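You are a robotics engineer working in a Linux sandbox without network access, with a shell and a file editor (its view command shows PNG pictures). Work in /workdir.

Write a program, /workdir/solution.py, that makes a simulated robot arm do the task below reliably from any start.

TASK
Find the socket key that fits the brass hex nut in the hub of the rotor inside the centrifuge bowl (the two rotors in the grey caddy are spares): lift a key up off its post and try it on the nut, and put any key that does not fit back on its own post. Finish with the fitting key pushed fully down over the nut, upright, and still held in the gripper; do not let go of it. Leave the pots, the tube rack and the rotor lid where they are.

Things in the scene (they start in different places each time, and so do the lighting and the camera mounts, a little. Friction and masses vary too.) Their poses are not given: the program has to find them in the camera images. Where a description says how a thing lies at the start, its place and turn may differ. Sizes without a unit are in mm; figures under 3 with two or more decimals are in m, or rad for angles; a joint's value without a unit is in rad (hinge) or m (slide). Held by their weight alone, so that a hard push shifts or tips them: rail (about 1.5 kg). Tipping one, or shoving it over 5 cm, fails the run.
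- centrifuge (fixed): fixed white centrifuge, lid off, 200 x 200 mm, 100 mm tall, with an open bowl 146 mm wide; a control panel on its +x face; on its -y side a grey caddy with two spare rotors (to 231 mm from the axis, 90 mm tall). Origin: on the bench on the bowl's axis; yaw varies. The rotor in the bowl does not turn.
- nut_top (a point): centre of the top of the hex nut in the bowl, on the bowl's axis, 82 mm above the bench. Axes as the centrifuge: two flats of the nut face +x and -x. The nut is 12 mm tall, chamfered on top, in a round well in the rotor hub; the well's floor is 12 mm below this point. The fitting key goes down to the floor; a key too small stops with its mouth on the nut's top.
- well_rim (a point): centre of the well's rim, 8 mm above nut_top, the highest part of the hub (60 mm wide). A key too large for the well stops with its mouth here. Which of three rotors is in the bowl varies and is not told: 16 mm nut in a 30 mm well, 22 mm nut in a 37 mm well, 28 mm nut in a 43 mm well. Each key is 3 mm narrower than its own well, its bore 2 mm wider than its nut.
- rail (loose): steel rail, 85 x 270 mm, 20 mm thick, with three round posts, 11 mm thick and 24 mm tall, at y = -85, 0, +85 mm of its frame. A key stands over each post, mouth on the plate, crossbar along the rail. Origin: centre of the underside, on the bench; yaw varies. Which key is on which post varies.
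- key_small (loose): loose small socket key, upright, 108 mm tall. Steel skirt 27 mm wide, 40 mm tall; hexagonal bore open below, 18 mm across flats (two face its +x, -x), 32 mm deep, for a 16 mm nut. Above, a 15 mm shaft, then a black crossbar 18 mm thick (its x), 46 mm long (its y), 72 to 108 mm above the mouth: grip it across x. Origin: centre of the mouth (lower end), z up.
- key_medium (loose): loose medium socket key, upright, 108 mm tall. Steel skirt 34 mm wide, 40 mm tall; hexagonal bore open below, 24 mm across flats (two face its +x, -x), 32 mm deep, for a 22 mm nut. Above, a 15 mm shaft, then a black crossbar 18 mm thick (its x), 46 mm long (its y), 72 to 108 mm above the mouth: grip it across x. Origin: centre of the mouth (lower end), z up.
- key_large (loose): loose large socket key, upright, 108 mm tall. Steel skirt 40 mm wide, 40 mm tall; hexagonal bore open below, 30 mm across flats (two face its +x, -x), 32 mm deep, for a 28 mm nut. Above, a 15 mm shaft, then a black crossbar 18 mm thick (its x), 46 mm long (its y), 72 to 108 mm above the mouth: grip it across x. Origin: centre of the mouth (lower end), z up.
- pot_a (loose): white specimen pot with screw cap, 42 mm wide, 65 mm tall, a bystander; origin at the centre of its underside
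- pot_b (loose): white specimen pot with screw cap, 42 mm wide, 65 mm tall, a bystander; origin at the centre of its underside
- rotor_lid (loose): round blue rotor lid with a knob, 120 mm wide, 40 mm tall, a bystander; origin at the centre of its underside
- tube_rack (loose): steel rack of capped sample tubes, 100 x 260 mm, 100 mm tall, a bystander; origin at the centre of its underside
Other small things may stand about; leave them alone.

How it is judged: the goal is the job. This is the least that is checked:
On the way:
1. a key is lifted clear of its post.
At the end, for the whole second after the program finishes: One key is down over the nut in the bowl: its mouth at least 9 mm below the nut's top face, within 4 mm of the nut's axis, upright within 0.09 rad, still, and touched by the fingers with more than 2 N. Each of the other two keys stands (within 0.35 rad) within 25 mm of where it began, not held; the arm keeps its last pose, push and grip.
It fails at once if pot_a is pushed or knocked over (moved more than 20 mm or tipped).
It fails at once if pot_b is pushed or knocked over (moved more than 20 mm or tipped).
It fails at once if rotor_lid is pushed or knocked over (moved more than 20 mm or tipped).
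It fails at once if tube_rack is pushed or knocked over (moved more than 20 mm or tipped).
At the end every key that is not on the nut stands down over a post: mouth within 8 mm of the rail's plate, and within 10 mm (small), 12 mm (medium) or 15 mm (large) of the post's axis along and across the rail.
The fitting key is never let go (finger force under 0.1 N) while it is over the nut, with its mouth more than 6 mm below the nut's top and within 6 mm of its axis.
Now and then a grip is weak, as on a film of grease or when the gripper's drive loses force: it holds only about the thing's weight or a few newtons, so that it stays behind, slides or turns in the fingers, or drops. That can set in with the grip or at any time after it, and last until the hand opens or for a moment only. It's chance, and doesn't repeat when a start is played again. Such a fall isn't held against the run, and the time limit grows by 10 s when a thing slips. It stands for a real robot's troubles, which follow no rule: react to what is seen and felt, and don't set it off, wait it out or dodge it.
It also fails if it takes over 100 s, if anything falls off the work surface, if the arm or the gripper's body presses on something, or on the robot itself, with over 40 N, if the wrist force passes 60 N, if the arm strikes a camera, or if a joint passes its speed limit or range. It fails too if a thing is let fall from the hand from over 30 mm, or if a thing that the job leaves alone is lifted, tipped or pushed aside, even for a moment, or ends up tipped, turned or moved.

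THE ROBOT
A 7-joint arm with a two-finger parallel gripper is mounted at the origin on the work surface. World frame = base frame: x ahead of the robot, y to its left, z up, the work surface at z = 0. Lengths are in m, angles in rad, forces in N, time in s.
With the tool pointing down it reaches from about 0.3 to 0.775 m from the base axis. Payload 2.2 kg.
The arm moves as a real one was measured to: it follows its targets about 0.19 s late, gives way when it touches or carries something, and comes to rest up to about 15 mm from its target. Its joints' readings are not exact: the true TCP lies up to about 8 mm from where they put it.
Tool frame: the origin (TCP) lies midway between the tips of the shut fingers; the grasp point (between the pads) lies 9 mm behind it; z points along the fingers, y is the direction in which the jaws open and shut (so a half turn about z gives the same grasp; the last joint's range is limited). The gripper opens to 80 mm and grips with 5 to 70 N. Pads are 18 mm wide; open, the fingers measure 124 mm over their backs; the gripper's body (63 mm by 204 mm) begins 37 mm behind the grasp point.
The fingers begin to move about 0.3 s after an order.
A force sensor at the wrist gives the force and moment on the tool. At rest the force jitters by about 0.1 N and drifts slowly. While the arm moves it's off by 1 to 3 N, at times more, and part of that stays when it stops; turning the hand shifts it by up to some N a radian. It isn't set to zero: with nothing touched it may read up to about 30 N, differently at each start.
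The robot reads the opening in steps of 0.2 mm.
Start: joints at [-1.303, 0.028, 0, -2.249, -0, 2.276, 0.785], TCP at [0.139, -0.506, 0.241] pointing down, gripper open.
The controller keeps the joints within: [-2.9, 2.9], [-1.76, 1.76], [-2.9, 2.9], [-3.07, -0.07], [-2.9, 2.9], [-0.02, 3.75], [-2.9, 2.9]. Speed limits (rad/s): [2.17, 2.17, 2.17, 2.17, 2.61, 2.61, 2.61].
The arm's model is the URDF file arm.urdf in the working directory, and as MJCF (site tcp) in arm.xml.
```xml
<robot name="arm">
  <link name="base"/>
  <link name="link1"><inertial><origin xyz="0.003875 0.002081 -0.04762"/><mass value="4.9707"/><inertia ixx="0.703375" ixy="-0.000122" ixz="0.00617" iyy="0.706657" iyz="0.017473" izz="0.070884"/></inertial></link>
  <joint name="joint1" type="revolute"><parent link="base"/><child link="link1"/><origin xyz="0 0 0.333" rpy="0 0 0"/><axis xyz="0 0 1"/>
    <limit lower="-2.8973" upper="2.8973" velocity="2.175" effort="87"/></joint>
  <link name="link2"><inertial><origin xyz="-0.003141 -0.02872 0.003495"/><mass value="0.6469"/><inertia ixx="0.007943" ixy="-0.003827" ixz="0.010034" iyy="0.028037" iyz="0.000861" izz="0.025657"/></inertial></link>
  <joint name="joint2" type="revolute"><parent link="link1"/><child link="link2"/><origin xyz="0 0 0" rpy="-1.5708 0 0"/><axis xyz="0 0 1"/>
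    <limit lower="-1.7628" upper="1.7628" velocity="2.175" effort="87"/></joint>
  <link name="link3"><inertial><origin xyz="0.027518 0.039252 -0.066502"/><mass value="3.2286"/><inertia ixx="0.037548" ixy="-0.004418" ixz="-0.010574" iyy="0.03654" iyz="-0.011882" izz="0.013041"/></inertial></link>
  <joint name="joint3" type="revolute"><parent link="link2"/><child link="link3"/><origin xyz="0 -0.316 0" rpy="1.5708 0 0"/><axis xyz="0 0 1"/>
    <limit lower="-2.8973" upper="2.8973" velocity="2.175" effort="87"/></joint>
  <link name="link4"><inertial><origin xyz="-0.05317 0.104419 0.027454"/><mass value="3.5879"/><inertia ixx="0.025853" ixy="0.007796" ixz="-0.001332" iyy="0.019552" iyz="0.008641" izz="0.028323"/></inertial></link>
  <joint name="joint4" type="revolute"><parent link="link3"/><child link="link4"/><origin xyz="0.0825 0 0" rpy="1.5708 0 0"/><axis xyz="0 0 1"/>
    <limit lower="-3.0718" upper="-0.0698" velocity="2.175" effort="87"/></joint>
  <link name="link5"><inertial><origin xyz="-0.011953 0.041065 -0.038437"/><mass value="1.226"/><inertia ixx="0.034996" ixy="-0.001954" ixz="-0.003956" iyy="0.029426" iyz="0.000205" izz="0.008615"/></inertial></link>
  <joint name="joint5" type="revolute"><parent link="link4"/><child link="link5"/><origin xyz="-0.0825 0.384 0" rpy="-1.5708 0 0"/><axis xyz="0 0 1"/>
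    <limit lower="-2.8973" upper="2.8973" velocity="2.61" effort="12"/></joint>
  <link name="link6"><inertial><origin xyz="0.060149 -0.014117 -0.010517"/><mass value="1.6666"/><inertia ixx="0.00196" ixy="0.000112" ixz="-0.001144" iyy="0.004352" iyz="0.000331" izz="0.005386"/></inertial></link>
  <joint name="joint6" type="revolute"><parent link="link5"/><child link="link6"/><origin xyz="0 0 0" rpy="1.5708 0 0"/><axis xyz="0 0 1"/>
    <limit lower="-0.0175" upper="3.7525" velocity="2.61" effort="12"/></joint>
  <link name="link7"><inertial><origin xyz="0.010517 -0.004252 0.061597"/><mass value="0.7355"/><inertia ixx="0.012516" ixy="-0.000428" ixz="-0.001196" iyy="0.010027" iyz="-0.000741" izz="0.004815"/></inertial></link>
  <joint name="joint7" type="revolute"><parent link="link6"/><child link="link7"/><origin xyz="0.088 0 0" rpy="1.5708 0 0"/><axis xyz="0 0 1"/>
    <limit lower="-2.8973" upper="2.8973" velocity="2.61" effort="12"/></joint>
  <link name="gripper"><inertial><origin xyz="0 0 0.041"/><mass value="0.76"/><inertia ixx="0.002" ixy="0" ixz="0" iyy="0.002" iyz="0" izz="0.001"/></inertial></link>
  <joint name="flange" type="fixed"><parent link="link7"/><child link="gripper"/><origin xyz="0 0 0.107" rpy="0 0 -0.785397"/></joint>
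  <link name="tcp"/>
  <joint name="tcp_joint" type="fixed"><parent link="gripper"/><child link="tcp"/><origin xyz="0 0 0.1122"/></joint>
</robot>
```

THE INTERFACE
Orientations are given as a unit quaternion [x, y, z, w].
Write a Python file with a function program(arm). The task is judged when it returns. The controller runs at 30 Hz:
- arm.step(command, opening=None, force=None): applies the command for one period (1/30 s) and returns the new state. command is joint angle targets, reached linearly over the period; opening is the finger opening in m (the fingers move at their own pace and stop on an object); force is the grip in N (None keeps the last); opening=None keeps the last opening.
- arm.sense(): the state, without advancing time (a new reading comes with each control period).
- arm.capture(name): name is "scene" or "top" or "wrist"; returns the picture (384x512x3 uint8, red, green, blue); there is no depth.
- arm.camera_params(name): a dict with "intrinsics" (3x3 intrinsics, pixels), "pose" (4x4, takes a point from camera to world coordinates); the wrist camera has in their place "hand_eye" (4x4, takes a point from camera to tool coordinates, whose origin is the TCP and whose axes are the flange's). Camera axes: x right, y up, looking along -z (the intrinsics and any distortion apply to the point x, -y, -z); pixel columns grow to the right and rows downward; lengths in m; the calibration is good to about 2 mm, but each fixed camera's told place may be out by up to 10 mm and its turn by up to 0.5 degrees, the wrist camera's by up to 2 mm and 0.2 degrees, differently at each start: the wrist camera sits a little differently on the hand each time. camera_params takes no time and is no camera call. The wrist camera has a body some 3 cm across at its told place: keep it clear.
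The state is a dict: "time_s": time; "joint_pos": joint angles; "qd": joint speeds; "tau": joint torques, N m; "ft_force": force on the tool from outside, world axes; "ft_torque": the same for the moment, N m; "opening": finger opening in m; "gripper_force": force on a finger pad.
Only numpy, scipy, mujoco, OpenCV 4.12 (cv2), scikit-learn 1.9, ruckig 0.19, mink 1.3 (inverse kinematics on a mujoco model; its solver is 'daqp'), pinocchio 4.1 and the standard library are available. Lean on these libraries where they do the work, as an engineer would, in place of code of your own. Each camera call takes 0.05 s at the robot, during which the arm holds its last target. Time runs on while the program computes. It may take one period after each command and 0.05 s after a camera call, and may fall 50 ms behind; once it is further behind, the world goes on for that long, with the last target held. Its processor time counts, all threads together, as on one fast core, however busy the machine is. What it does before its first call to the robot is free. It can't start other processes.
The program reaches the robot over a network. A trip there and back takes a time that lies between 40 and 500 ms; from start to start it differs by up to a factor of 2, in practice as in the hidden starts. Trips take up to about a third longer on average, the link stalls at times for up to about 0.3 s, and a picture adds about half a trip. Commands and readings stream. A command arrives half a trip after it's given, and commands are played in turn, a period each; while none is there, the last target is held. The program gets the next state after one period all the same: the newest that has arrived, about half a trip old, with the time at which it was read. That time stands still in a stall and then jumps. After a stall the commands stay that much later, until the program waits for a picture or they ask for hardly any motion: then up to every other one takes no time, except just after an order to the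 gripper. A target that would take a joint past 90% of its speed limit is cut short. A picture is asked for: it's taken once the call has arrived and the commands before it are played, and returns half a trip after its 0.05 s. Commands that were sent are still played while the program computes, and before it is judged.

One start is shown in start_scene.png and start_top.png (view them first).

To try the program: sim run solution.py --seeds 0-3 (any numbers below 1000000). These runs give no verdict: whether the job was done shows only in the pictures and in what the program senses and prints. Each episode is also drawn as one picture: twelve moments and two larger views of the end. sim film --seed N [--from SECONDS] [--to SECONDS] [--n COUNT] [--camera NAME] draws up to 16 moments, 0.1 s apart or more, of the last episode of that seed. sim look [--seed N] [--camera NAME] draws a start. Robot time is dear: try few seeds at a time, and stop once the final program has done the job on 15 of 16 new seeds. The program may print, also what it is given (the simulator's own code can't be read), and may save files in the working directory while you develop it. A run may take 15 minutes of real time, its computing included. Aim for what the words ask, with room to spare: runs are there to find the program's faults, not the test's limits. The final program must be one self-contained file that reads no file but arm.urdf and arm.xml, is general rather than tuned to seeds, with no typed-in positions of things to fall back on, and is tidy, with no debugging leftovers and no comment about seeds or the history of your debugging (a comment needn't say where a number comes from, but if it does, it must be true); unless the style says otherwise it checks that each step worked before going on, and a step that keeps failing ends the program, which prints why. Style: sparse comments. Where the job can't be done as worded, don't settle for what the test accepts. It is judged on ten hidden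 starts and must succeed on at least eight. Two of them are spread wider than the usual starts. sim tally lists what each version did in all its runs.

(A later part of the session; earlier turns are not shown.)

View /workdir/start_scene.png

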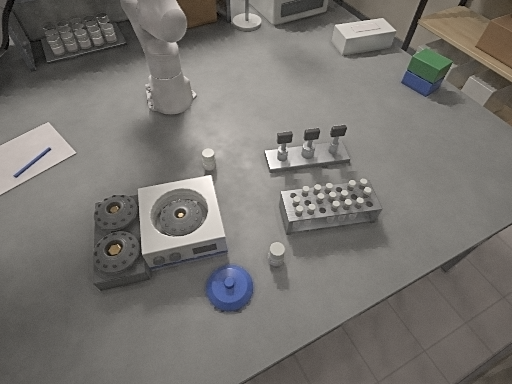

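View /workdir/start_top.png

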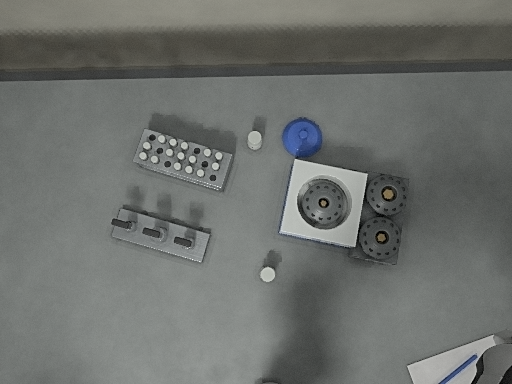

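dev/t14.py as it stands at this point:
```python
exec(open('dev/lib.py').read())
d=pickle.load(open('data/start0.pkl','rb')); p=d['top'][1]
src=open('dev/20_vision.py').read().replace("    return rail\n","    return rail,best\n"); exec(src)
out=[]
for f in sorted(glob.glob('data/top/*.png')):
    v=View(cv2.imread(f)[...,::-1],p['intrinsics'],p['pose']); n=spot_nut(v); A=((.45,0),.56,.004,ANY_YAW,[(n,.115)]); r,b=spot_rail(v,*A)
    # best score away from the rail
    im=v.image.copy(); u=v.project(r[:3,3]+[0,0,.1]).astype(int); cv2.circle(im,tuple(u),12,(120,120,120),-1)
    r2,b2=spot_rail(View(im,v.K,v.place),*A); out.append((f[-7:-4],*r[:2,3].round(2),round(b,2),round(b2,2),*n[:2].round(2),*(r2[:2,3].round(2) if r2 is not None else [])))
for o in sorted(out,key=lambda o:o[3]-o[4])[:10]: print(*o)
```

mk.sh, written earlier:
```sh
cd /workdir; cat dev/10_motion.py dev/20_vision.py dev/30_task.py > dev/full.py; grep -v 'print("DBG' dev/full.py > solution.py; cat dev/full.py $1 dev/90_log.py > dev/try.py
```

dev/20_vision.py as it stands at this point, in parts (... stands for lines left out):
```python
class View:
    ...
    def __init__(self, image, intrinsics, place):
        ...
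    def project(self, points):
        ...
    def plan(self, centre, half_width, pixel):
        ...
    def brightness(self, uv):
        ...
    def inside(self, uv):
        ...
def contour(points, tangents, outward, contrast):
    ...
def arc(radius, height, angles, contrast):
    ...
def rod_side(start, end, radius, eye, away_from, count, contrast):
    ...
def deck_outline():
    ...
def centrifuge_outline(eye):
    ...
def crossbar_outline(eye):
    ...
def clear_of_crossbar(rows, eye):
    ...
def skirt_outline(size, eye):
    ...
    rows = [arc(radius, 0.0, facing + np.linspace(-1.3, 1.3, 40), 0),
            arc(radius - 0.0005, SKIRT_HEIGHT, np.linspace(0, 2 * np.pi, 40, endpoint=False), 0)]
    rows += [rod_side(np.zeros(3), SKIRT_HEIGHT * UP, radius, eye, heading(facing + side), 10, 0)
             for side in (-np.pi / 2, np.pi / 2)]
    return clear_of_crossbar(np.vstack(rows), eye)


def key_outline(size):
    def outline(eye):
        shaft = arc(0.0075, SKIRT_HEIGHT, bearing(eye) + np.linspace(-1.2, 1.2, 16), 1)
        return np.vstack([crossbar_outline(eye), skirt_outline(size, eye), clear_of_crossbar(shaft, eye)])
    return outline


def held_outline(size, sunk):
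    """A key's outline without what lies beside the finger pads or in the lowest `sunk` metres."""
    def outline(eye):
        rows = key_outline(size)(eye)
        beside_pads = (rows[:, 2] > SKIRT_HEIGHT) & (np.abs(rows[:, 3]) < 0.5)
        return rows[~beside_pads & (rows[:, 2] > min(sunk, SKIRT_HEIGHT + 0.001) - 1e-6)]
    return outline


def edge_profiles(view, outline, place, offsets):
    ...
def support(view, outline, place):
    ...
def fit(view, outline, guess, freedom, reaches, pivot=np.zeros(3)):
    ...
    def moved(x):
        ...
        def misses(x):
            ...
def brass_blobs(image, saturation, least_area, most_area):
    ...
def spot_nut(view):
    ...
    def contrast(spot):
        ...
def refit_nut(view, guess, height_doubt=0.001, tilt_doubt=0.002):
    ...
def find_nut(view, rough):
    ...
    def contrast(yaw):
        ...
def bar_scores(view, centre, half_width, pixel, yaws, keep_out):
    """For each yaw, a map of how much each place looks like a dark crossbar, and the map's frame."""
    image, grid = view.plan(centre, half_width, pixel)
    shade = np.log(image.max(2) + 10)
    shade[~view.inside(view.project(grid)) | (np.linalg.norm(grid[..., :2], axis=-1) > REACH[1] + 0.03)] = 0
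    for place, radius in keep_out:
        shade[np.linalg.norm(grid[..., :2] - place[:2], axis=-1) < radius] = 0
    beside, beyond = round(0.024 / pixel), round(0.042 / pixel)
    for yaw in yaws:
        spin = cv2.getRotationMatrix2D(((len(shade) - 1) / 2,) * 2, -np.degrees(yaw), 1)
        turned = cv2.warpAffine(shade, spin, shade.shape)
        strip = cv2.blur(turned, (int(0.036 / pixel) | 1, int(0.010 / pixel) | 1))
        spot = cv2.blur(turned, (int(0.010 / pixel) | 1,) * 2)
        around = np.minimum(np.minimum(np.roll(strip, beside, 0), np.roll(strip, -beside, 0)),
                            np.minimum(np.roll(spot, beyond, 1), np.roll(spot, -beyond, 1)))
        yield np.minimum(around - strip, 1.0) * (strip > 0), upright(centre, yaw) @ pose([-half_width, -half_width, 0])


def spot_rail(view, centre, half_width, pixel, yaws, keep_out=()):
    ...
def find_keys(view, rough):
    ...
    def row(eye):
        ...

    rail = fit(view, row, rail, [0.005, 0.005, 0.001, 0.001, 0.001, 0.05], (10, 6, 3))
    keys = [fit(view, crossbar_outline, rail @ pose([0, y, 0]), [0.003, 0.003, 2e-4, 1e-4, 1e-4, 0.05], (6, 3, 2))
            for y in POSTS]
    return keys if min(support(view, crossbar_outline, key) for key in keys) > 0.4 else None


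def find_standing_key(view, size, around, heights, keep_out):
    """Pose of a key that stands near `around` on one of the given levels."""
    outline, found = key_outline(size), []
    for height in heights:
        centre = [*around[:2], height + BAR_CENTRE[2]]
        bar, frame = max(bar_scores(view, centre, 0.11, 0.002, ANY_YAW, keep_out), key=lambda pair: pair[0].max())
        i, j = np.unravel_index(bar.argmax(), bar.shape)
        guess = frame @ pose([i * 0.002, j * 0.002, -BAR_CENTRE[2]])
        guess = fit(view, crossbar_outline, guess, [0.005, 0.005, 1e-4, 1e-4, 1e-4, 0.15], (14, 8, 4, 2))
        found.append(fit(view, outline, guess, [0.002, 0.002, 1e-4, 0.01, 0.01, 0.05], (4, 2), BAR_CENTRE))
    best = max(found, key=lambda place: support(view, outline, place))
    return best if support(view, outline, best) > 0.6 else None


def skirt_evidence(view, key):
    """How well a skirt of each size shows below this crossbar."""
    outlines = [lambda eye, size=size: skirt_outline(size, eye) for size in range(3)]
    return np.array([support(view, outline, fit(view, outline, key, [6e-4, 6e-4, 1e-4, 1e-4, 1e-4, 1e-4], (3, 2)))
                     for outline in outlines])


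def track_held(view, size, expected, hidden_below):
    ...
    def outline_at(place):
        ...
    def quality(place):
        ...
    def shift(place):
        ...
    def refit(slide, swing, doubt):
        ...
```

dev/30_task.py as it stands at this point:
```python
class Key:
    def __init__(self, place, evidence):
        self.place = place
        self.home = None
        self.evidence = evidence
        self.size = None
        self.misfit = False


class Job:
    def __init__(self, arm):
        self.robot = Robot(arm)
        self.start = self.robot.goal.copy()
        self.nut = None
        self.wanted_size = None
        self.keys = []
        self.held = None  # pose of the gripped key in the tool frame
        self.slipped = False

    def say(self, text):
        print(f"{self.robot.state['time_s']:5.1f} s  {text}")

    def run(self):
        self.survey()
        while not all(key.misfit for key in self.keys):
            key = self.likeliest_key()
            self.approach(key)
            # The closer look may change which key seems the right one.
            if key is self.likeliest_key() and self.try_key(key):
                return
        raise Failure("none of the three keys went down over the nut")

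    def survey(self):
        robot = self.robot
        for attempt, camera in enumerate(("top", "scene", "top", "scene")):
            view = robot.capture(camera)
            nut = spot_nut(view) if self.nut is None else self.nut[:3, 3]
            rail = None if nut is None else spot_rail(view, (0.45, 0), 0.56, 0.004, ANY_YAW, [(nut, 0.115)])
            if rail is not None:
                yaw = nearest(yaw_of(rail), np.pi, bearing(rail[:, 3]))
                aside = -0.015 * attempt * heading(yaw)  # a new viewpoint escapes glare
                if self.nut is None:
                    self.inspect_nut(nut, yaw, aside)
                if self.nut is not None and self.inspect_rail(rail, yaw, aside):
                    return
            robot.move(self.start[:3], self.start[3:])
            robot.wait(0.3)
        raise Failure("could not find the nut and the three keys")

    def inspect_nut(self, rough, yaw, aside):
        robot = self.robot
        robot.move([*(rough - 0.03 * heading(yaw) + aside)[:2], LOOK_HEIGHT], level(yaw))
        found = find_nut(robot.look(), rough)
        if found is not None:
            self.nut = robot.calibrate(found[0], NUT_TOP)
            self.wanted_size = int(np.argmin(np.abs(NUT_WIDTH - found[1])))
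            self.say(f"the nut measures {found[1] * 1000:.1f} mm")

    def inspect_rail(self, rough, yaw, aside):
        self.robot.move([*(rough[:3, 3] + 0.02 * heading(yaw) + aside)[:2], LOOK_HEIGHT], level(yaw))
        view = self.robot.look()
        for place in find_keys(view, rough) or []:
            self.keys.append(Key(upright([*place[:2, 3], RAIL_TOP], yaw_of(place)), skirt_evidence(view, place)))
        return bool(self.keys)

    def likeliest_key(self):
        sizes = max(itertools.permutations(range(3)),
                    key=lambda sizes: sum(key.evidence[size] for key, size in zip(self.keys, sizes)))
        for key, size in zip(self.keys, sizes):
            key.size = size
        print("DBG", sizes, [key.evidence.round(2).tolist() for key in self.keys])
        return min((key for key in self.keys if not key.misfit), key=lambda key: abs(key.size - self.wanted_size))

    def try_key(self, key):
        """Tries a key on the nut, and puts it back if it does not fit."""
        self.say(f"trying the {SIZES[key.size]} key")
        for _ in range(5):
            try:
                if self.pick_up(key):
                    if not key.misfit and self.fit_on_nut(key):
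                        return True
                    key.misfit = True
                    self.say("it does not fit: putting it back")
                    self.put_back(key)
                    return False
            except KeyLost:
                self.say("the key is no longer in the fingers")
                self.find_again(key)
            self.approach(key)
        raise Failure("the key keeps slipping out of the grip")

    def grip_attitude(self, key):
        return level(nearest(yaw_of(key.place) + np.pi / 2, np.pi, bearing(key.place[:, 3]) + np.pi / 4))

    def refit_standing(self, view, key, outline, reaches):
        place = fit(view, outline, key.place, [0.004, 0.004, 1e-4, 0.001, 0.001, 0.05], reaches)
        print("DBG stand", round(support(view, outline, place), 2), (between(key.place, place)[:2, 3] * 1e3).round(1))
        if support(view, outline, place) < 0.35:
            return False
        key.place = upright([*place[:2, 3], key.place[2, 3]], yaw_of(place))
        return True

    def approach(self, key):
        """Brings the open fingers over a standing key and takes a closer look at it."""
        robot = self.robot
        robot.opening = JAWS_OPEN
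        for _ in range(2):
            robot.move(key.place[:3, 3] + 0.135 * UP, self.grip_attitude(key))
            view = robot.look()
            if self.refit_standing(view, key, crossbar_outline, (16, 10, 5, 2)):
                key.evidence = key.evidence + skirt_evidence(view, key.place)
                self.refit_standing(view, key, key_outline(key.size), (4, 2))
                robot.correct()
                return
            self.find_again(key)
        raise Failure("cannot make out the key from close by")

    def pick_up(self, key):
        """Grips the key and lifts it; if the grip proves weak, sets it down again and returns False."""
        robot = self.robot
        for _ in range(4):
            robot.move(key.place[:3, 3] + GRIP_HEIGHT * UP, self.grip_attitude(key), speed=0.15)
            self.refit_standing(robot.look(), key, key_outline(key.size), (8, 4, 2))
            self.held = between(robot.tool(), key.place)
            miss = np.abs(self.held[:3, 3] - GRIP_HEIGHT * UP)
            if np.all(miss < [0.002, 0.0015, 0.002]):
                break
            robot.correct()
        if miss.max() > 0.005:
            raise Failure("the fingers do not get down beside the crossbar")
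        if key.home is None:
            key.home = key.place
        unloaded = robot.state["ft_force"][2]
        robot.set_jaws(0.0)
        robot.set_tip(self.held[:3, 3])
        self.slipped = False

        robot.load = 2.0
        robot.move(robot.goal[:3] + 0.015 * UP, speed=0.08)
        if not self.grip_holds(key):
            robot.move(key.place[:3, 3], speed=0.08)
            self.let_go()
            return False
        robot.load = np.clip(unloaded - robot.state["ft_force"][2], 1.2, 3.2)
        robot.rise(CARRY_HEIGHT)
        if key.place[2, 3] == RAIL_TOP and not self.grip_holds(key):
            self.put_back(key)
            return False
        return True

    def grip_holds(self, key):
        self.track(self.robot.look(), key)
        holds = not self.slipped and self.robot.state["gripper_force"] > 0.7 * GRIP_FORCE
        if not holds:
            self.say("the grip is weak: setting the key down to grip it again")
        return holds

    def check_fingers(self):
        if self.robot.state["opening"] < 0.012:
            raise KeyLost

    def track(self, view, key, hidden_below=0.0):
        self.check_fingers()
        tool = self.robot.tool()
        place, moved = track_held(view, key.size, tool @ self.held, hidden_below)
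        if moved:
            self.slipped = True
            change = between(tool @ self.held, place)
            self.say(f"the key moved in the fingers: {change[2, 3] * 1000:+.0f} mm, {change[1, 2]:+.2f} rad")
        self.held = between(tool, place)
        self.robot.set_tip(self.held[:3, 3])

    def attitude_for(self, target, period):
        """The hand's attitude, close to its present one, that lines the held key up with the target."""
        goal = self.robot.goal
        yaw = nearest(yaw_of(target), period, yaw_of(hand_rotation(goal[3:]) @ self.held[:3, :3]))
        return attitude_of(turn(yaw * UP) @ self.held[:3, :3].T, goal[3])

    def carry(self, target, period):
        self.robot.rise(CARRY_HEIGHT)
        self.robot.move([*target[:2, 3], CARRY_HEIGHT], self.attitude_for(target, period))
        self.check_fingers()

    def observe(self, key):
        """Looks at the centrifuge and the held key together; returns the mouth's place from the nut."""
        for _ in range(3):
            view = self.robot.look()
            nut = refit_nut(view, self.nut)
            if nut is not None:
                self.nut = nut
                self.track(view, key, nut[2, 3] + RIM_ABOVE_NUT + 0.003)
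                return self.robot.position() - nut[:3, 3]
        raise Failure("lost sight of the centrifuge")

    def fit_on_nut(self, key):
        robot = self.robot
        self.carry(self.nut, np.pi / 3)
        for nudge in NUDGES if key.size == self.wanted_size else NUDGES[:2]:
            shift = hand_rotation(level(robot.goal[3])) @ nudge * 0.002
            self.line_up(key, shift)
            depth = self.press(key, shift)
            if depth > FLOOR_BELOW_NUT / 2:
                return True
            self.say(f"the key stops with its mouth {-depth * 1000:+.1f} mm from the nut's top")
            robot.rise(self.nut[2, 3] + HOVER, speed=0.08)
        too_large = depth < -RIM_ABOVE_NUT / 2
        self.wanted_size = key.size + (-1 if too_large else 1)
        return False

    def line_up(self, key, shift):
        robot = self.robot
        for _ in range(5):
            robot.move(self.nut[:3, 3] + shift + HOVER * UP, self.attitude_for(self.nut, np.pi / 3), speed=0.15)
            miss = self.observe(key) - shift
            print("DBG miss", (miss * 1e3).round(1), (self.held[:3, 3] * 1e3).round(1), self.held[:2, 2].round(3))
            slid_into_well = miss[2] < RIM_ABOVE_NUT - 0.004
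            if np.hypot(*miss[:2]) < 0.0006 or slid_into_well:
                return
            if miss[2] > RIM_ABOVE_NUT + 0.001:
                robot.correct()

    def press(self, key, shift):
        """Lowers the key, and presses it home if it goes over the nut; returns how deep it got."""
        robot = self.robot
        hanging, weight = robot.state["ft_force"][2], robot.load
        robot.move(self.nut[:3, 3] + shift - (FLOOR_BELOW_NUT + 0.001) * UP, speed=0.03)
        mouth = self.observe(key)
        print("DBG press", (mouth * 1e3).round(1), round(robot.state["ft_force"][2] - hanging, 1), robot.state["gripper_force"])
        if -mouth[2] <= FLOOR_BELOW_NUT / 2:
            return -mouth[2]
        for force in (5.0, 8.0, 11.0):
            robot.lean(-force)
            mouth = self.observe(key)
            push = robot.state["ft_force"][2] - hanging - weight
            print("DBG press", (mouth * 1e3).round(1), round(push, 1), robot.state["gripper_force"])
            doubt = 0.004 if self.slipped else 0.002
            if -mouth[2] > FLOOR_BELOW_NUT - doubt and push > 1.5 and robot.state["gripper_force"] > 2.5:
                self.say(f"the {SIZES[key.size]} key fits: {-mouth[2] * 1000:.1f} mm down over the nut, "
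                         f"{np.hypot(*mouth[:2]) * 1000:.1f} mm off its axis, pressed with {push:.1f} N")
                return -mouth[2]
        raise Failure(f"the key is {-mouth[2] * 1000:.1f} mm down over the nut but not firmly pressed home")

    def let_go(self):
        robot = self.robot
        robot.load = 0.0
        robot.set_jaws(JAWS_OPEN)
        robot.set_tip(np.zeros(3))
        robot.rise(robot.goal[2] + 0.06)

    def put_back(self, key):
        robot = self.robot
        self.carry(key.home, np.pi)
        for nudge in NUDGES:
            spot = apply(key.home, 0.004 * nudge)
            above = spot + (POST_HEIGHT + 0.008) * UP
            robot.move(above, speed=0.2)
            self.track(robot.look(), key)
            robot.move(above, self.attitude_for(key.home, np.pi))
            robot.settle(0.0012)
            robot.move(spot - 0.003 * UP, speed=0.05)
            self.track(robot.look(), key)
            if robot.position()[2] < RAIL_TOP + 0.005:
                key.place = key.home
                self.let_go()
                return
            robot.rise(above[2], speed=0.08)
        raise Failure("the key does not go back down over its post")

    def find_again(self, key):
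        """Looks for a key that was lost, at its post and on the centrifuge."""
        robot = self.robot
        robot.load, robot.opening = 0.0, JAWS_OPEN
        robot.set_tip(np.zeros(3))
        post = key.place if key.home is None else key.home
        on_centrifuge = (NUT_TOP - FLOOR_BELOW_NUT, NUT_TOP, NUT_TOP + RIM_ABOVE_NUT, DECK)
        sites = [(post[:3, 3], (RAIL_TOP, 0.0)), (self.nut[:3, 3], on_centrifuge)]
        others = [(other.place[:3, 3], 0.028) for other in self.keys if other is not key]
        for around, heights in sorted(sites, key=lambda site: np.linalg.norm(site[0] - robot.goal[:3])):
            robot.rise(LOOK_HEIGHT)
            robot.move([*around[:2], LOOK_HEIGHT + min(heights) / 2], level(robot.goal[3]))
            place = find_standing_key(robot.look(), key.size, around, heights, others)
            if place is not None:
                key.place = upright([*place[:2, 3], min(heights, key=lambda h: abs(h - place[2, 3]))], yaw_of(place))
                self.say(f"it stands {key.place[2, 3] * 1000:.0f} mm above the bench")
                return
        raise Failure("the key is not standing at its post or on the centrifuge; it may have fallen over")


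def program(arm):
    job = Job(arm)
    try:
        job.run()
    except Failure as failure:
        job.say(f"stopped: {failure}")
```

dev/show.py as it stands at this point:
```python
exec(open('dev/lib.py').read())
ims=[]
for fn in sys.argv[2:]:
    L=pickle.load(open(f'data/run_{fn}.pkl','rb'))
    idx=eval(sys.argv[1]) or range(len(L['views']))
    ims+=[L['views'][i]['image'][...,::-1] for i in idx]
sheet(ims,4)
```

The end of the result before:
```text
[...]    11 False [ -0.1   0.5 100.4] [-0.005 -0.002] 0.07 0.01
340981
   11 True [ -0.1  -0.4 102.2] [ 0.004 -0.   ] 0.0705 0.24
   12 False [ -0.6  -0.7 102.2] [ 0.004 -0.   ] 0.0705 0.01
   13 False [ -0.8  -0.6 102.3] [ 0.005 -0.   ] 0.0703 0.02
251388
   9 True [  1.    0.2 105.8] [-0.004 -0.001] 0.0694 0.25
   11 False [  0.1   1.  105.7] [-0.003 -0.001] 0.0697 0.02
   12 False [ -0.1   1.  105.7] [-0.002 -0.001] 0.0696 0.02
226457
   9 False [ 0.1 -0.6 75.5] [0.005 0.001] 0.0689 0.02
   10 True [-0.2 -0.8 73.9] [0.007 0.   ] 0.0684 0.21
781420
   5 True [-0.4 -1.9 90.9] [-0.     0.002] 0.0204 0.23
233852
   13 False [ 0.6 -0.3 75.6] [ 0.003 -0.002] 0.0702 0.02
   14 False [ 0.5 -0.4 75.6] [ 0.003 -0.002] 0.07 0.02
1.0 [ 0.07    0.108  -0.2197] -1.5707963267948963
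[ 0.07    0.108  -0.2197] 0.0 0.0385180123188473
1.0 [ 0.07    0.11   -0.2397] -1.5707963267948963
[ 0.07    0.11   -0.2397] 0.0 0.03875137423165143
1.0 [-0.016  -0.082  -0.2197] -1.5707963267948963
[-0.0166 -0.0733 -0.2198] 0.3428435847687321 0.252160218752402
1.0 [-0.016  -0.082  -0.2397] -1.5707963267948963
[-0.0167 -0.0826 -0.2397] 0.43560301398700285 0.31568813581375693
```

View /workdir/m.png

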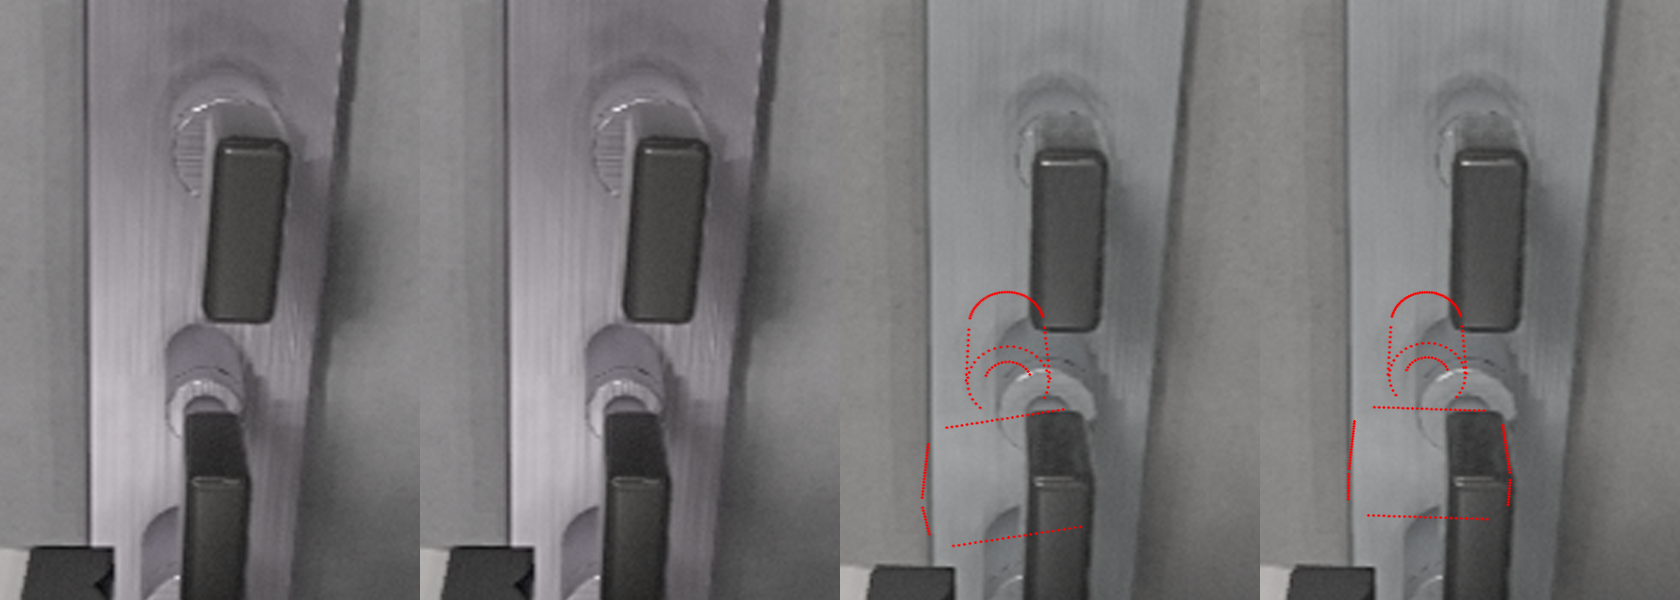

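```bash
cd /workdir; python - <<'E'
s=open('/workdir/dev/20_vision.py').read()
s=s.replace('''        strip = cv2.blur(turned, (int(0.036 / pixel) | 1, int(0.010 / pixel) | 1))
        spot = cv2.blur(turned, (int(0.010 / pixel) | 1,) * 2)
''','''        strip, spot = cv2.blur(turned, (length, width)), cv2.blur(turned, (width, width))
        seen = cv2.erode(turned, np.ones((width + 2, length + 2))) > 1
''').replace("    beside, beyond = round","    length, width = int(0.036 / pixel) | 1, int(0.010 / pixel) | 1\n    beside, beyond = round").replace("np.minimum(around - strip, 1.0) * (strip > 0)","(around - strip) * seen")
s=s.replace("bar_scores(view, centre, 0.11,","bar_scores(view, centre, 0.12,")
s=s.replace('''    return best if support(view, outline, best) > 0.6 else None''','''    print("DBG find", [(round(support(view, outline, p), 2), round(support(view, crossbar_outline, p), 2)) for p in found])
    return best if support(view, outline, best) > 0.55 else None''')
open('/workdir/dev/20_vision.py','w').write(s)
s=open('/workdir/dev/30_task.py').read()
s=s.replace('''            robot.move([*around[:2], LOOK_HEIGHT + min(heights) / 2], level(robot.goal[3]))''','''            yaw = nearest(yaw_of(post), np.pi, bearing(around))
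            robot.move([*around[:2], LOOK_HEIGHT + min(heights) / 2], level(yaw))''')
s=s.replace('''        for around, heights in sorted(sites, key=lambda site: np.linalg.norm(site[0] - robot.goal[:3])):''','''        sites.sort(key=lambda site: np.linalg.norm(site[0] - robot.goal[:3]))
        for around, heights in sites:''')
open('/workdir/dev/30_task.py','w').write(s)
E
python dev/t14.py | head -4; python dev/t15.py | tail -8
cat >> dev/inj_slip.py <<'E'
_carry=Job.carry
def _carry2(self,*a):
    _carry(self,*a)
    if MODE=='bowl' and not _done:
        _done.append(1); r=self.robot; r.move(self.nut[:3,3]+[OFF,0,.035],None,.15); _loosen(r,20); r.wait(1.3)
Job.carry=_carry2
OFF=0.
E
for m in rise bowl; do (cat dev/inj_slip.py; echo "MODE='$m'") > dev/inj.py; sh dev/mk.sh dev/inj.py; echo "#### $m"; sim run dev/try.py --seeds 5,6,9 | grep -v "DBG (\|DBG stand"; done
```

```text
158 0.6 0.18 0.18 0.13 0.67 -0.16 0.64 0.19
100 0.56 0.25 0.21 0.14 0.46 -0.22 0.58 0.28
107 0.52 0.32 0.26 0.14 0.59 -0.25 0.62 0.23
133 0.52 0.09 0.35 0.2 0.47 -0.2 0.64 0.24
0.64366674 [-0.0774 -0.1077 -0.2197] -0.03079632679489519
[-0.079  -0.1166 -0.2197] 0.8314530765785585 0.39596702316320487
0.45564127 [-0.0771 -0.0997 -0.2397] -0.03079632679489519
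[-0.0755 -0.0983 -0.2397] 0.5244586708864495 0.321923197739625
0.4084282 [ 0.      0.     -0.2197] 0.3892036732051052
[-0.0021  0.0021 -0.2197] 0.852396360780827 0.5681563349023381
0.4107008 [ 0.0006 -0.0082 -0.2397] 0.3192036732051051
[ 0.0024 -0.0117 -0.2397] 0.8957940332946324 0.6589691877857714
#### rise
seed 5: ran (19.32 s, 0.71 s of it while the program computed)
  peaks (forces smoothed over 0.04 s; joint_speed as a share of its limit): {'wrist_N': 2.94, 'joint_speed': 0.54}
  printed:
      2.7 s  the nut measures 22.3 mm
      7.4 s  trying the medium key
     12.3 s  the key is no longer in the fingers
    DBG find [(np.float64(0.4), np.float64(0.94)), (np.float64(0.39), np.float64(0.91))]
    DBG find [(np.float64(0.37), np.float64(0.57)), (np.float64(0.34), np.float64(0.63)), (np.float64(0.39), np.float64(0.84)), (np.float64(0.27), np.float64(0.56))]
     17.7 s  stopped: the key is not standing at its post or on the centrifuge; it may have fallen over
    data/run_488094.pkl
seed 6: ran (31.95 s, 0.61 s of it while the program computed)
  peaks (forces smoothed over 0.04 s; joint_speed as a share of its limit): {'wrist_N': 5.7, 'joint_speed': 0.59}
  printed:
      2.7 s  the nut measures 28.3 mm
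      8.1 s  trying the large key
     13.1 s  the key is no longer in the fingers
    DBG find [(np.float64(0.86), np.float64(1.0)), (np.float64(0.62), np.float64(0.76))]
     16.0 s  it stands 20 mm above the bench
    DBG miss [ 0.6 -0.4 14.8] [ 0.2 -1.  75.2] [-0.003 -0.001]
    DBG miss [ 0.4 -0.2 15.2] [ 0.3 -0.9 75.2] [-0.003 -0.002]
    DBG press [  0.7  -0.4 -12. ] -0.1 59.95151996612549
    DBG press [  0.7  -0.4 -12.1] 5.2 59.9475359916687
     30.5 s  the large key fits: 12.1 mm down over the nut, 0.8 mm off its axis, pressed with 5.2 N
    data/run_324699.pkl
seed 9: ran (23.09 s, 0.42 s of it while the program computed)
  peaks (forces smoothed over 0.04 s; joint_speed as a share of its limit): {'wrist_N': 8.92, 'joint_speed': 0.54}
  printed:
      2.6 s  the nut measures 15.9 mm
      7.2 s  trying the small key
     12.0 s  the key is no longer in the fingers
    DBG find [(np.float64(0.24), np.float64(0.55)), (np.float64(0.76), np.float64(0.9))]
     14.8 s  it stands 0 mm above the bench
     21.7 s  stopped: the fingers do not get down beside the crossbar
    data/run_747265.pkl
seed 5 drawn, picture: /workdir/pics/film_38_5.png
seed 6 drawn, picture: /workdir/pics/film_38_6.png
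seed 9 drawn, picture: /workdir/pics/film_38_9.png
3 run
#### bowl
seed 5: ran (24.44 s, 0.58 s of it while the program computed)
  peaks (forces smoothed over 0.04 s; joint_speed as a share of its limit): {'wrist_N': 3.09, 'joint_speed': 0.54}
  printed:
      2.7 s  the nut measures 22.3 mm
      7.3 s  trying the medium key
     17.2 s  the key is no longer in the fingers
    DBG find [(np.float64(0.32), np.float64(0.72)), (np.float64(0.33), np.float64(0.67)), (np.float64(0.37), np.float64(0.84)), (np.float64(0.39), np.float64(0.83))]
    DBG find [(np.float64(0.38), np.float64(0.88)), (np.float64(0.39), np.float64(0.91))]
     22.9 s  stopped: the key is not standing at its post or on the centrifuge; it may have fallen over
    data/run_239245.pkl
seed 6: ran (25.38 s, 0.63 s of it while the program computed)
  peaks (forces smoothed over 0.04 s; joint_speed as a share of its limit): {'wrist_N': 4.5, 'joint_speed': 0.59}
  printed:
      2.7 s  the nut measures 28.3 mm
      8.1 s  trying the large key
     18.1 s  the key is no longer in the fingers
    DBG find [(np.float64(0.07), np.float64(0.11)), (np.float64(0.16), np.float64(0.35)), (np.float64(0.4), np.float64(0.7)), (np.float64(0.3), np.float64(0.47))]
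    DBG find [(np.float64(0.27), np.float64(0.5)), (np.float64(0.38), np.float64(0.73))]
     23.9 s  stopped: the key is not standing at its post or on the centrifuge; it may have fallen over
    data/run_606850.pkl
seed 9: ran (24.32 s, 0.67 s of it while the program computed)
  peaks (forces smoothed over 0.04 s; joint_speed as a share of its limit): {'wrist_N': 6.78, 'joint_speed': 0.54}
  printed:
      2.6 s  the nut measures 15.9 mm
      7.3 s  trying the small key
     17.0 s  the key is no longer in the fingers
    DBG find [(np.float64(0.37), np.float64(0.86)), (np.float64(0.31), np.float64(0.74)), (np.float64(0.34), np.float64(0.82)), (np.float64(0.25), np.float64(0.59))]
    DBG find [(np.float64(0.24), np.float64(0.55)), (np.float64(0.36), np.float64(0.71))]
     22.9 s  stopped: the key is not standing at its post or on the centrifuge; it may have fallen over
    data/run_108265.pkl
seed 5 drawn, picture: /workdir/pics/film_41_5.png
seed 6 drawn, picture: /workdir/pics/film_41_6.png
seed 9 drawn, picture: /workdir/pics/film_41_9.png
3 run
```

```bash
cd /workdir; python - <<'E'
exec(open('dev/lib.py').read())
ims=[]
for fn,ii in [(488094,(-2,-1)),(747265,(7,-1)),(239245,(-2,-1)),(606850,(-2,-1)),(108265,(-2,-1)),(324699,(7,8))]:
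    vs,_=load(fn); ims+=[draw(vs[i],[],2,(130,80,250,220)) for i in ii]
sheet(ims,4)
E
```

View /workdir/m.png

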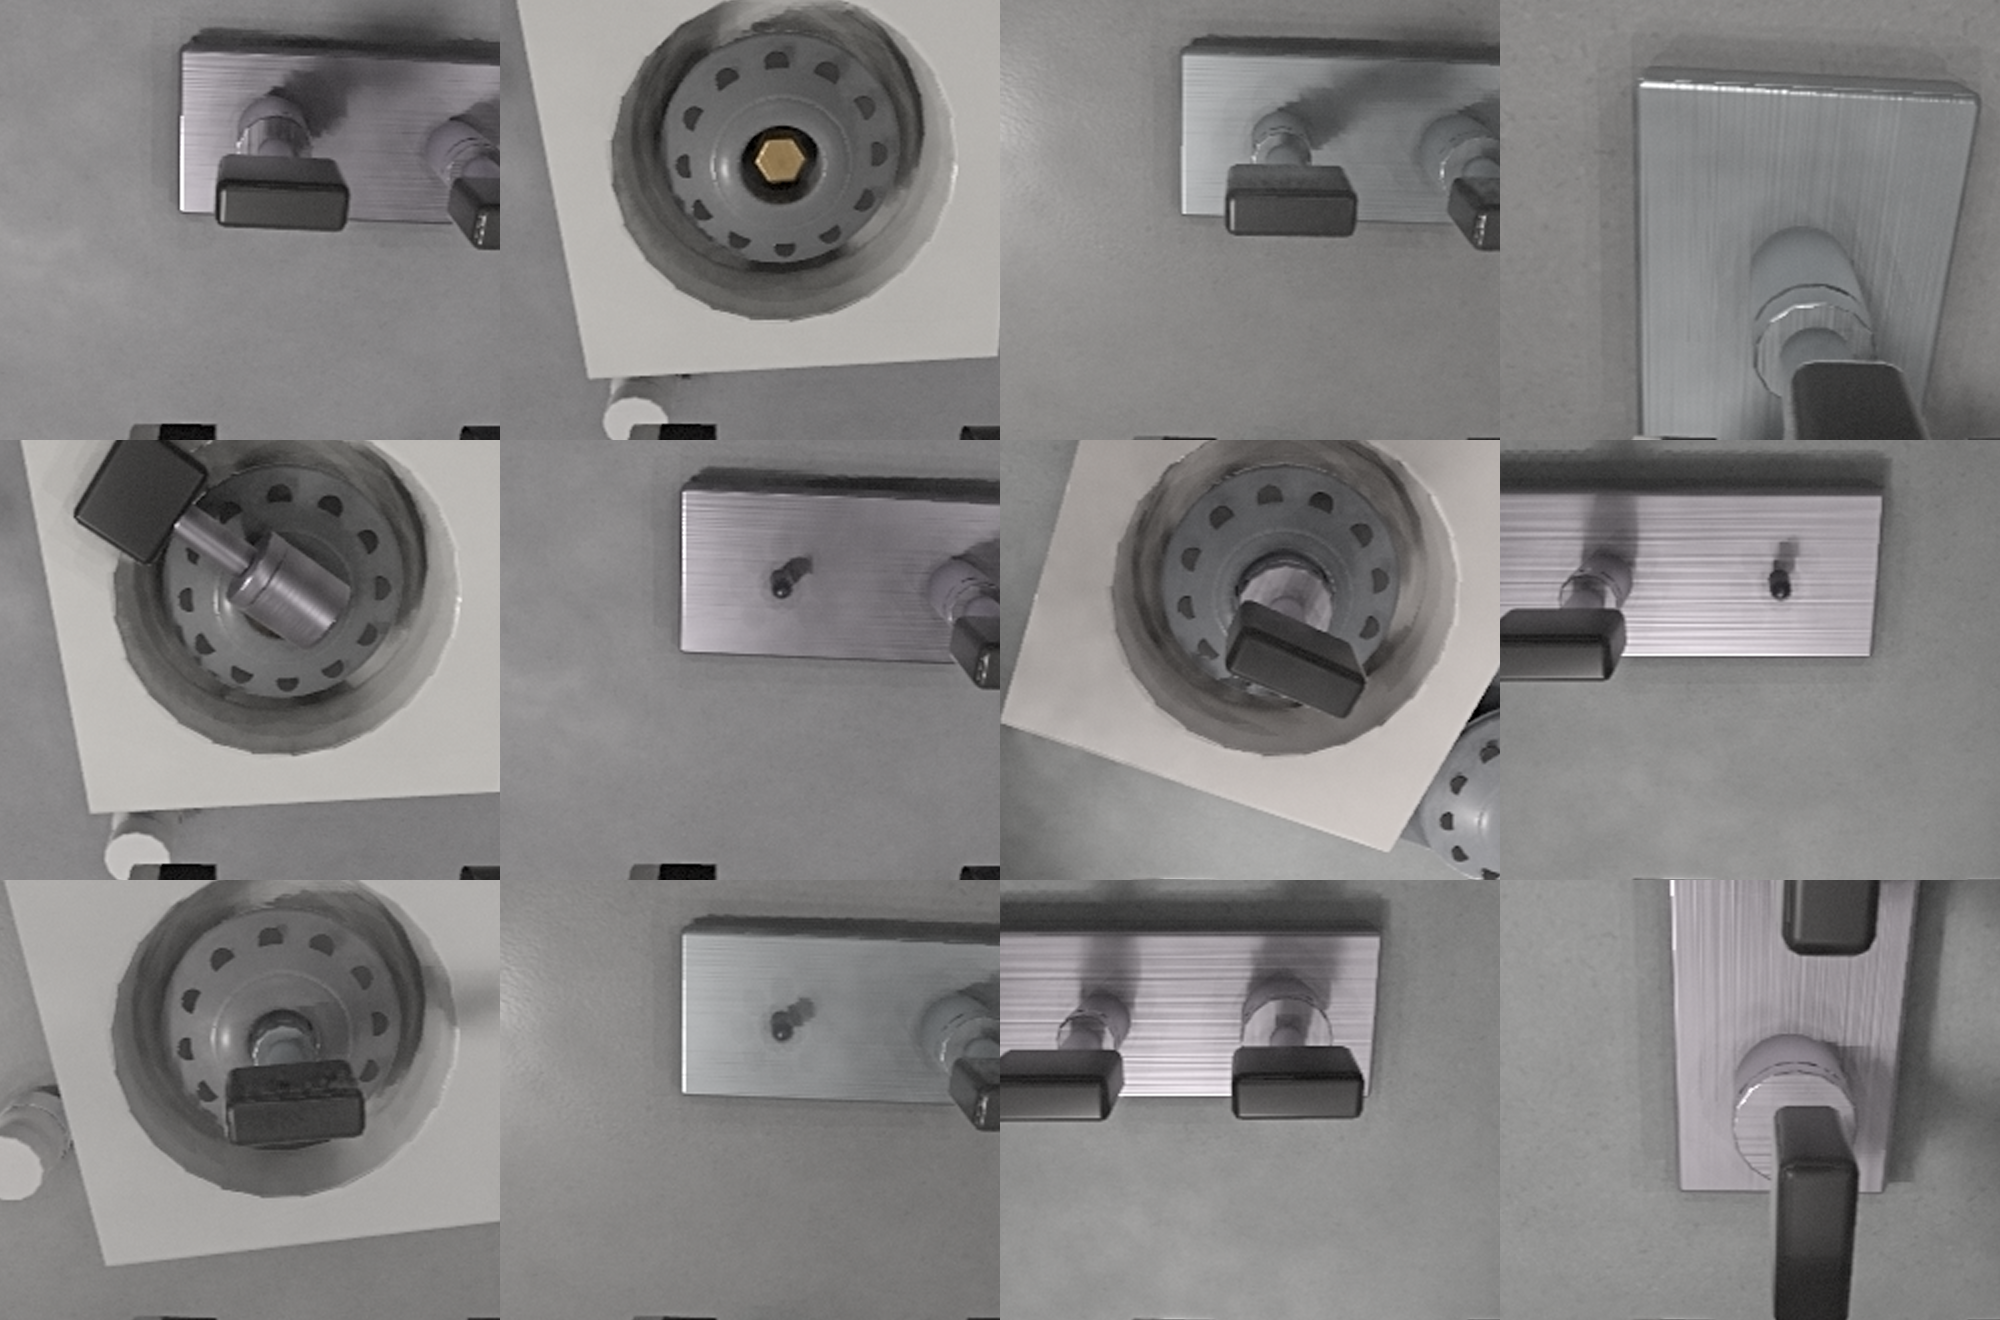

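```bash
cd /workdir; python - <<'E'
s=open('/workdir/dev/20_vision.py').read()
a=s.index("def find_standing_key"); b=s.index("def skirt_evidence")
s=s[:a]+'''def find_standing_key(view, size, guesses, hidden_below):
    """Pose of a key that stands about as in one of the guesses."""
    def refit(guess):
        outline = key_outline(size, hidden_below - guess[2, 3])
        place = fit(view, outline, guess, [0.003, 0.003, 1e-4, 0.002, 0.002, 0.1], (8, 4, 2))
        return support(view, outline, place), upright([*place[:2, 3], guess[2, 3]], yaw_of(place))

    quality, place = max(map(refit, guesses), key=lambda pair: pair[0])
    print("DBG find", round(quality, 2), place[:3, 3].round(4), round(yaw_of(place), 2))
    return place if quality > 0.55 else None


'''+s[b:]
s=s.replace('''def key_outline(size):
''','''def key_outline(size, sunk=0.0):
    """The outline of a key whose skirt is hidden up to the height `sunk`."""
''').replace('''        return np.vstack([crossbar_outline(eye), skirt_outline(size, eye), clear_of_crossbar(shaft, eye)])
''','''        rows = np.vstack([crossbar_outline(eye), skirt_outline(size, eye), clear_of_crossbar(shaft, eye)])
        return rows[rows[:, 2] > min(sunk, SKIRT_HEIGHT + 0.001) - 1e-6]
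''')
s=s.replace('''    """A key's outline without what lies beside the finger pads or in the lowest `sunk` metres."""''','''    """A key's outline without the edges that lie beside the finger pads."""''').replace("rows = key_outline(size)(eye)","rows = key_outline(size, sunk)(eye)").replace("return rows[~beside_pads & (rows[:, 2] > min(sunk, SKIRT_HEIGHT + 0.001) - 1e-6)]","return rows[~beside_pads]")
open('/workdir/dev/20_vision.py','w').write(s)
s=open('/workdir/dev/30_task.py').read()
a=s.index("    def find_again"); b=s.index("def program")
s=s[:a]+'''    def find_again(self, key):
        """Looks for a lost key over its post and in the well."""
        robot = self.robot
        robot.load, robot.opening = 0.0, JAWS_OPEN
        robot.set_tip(np.zeros(3))
        post = key.place if key.home is None else key.home
        over_post = [post @ upright(0.005 * nudge, yaw) for nudge in NUDGES for yaw in (-0.25, 0, 0.25)]
        in_well = [upright(self.nut[:3, 3] + height * UP, yaw_of(self.nut) + k * np.pi / 3)
                   for height in (-FLOOR_BELOW_NUT, 0, RIM_ABOVE_NUT) for k in range(3)]
        sites = [(post[:3, 3], over_post), (self.nut[:3, 3], in_well)]
        sites.sort(key=lambda site: np.linalg.norm(site[0] - robot.goal[:3]))
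        for centre, guesses in sites:
            yaw = nearest(yaw_of(post), np.pi, bearing(centre))
            robot.rise(LOOK_HEIGHT)
            robot.move([*(centre + 0.02 * heading(yaw))[:2], LOOK_HEIGHT + centre[2] / 2], level(yaw))
            place = find_standing_key(robot.look(), key.size, guesses, self.hidden_below(centre))
            if place is not None:
                key.place = place
                self.say("found it standing")
                return
        raise Failure("the key stands neither over its post nor in the well; it may have fallen over")


'''+s[b:]
s=s.replace('''    def track(self, view, key, hidden_below=0.0):''','''    def hidden_below(self, position):
        """The height below which a key at this place cannot be seen."""
        in_well = np.linalg.norm(position[:2] - self.nut[:2, 3]) < 0.03
        return self.nut[2, 3] + RIM_ABOVE_NUT + 0.003 if in_well else 0.0

    def track(self, view, key):''').replace("tool @ self.held, hidden_below)","tool @ self.held, self.hidden_below(tool[:3, 3]))").replace("self.track(view, key, nut[2, 3] + RIM_ABOVE_NUT + 0.003)","self.track(view, key)")
s=s.replace('''    def refit_standing(self, view, key, outline, reaches):
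''','''    def refit_standing(self, view, key, reaches, outline=None):
        outline = outline or key_outline(key.size, self.hidden_below(key.place[:3, 3]) - key.place[2, 3])
''').replace("key, crossbar_outline, (16, 10, 5, 2))","key, (16, 10, 5, 2), crossbar_outline)").replace("key, key_outline(key.size), (","key, (")
s=s.replace('''                key.evidence = key.evidence + skirt_evidence(view, key.place)''','''                if key.home is None:
                    key.evidence = key.evidence + skirt_evidence(view, key.place)''')
s=s.replace("if key.place[2, 3] == RAIL_TOP and not self.grip_holds(key):","if not self.hidden_below(key.place[:3, 3]) and not self.grip_holds(key):")
open('/workdir/dev/30_task.py','w').write(s)
E
cat > dev/t16.py <<'E'
exec(open('dev/lib.py').read())
for fn,size,ii in [(488094,1,(-2,-1)),(747265,0,(7,)),(239245,1,(-2,-1)),(606850,2,(-2,-1)),(108265,0,(-2,-1)),(324699,2,(7,))]:
    vs,_=load(fn); nut=find_nut(vs[1],spot_nut(vs[0]))[0]; home=upright([*vs[4].tool[:2,3],.02],yaw_of(vs[4].tool)-np.pi/2)
    for i in ii:
        v=vs[i]; t=time.process_time(); print(fn,i,end=' ')
        if v.tool[1,3]>0: find_standing_key(v,size,[home @ upright(0.005 * n, y) for n in NUDGES for y in (-0.25, 0, 0.25)],0)
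        else: find_standing_key(v,size,[upright([*v.tool[:2,3],.082+h], yaw_of(nut) + k * np.pi / 3) for h in (-FLOOR_BELOW_NUT, 0, RIM_ABOVE_NUT) for k in range(3)],.093)
E
python dev/t16.py
```

```text
488094 -2 DBG find 0.86 [0.5739 0.3156 0.02  ] -0.29
488094 -1 DBG find 0.53 [ 0.4927 -0.1121  0.07  ] -1.28
747265 7 DBG find 0.81 [0.5498 0.3165 0.02  ] -0.04
239245 -2 DBG find 0.48 [ 0.4905 -0.1095  0.082 ] -1.47
239245 -1 DBG find 0.24 [0.5599 0.3041 0.02  ] -0.26
606850 -2 DBG find 0.9 [ 0.4743 -0.2164  0.07  ] 2.98
606850 -1 DBG find 0.22 [0.5182 0.2636 0.02  ] 0.11
108265 -2 DBG find 0.85 [ 0.4787 -0.1422  0.07  ] 0.08
108265 -1 DBG find 0.26 [0.5433 0.3068 0.02  ] -0.26
324699 7 DBG find 0.87 [0.517  0.2616 0.02  ] 0.3
```

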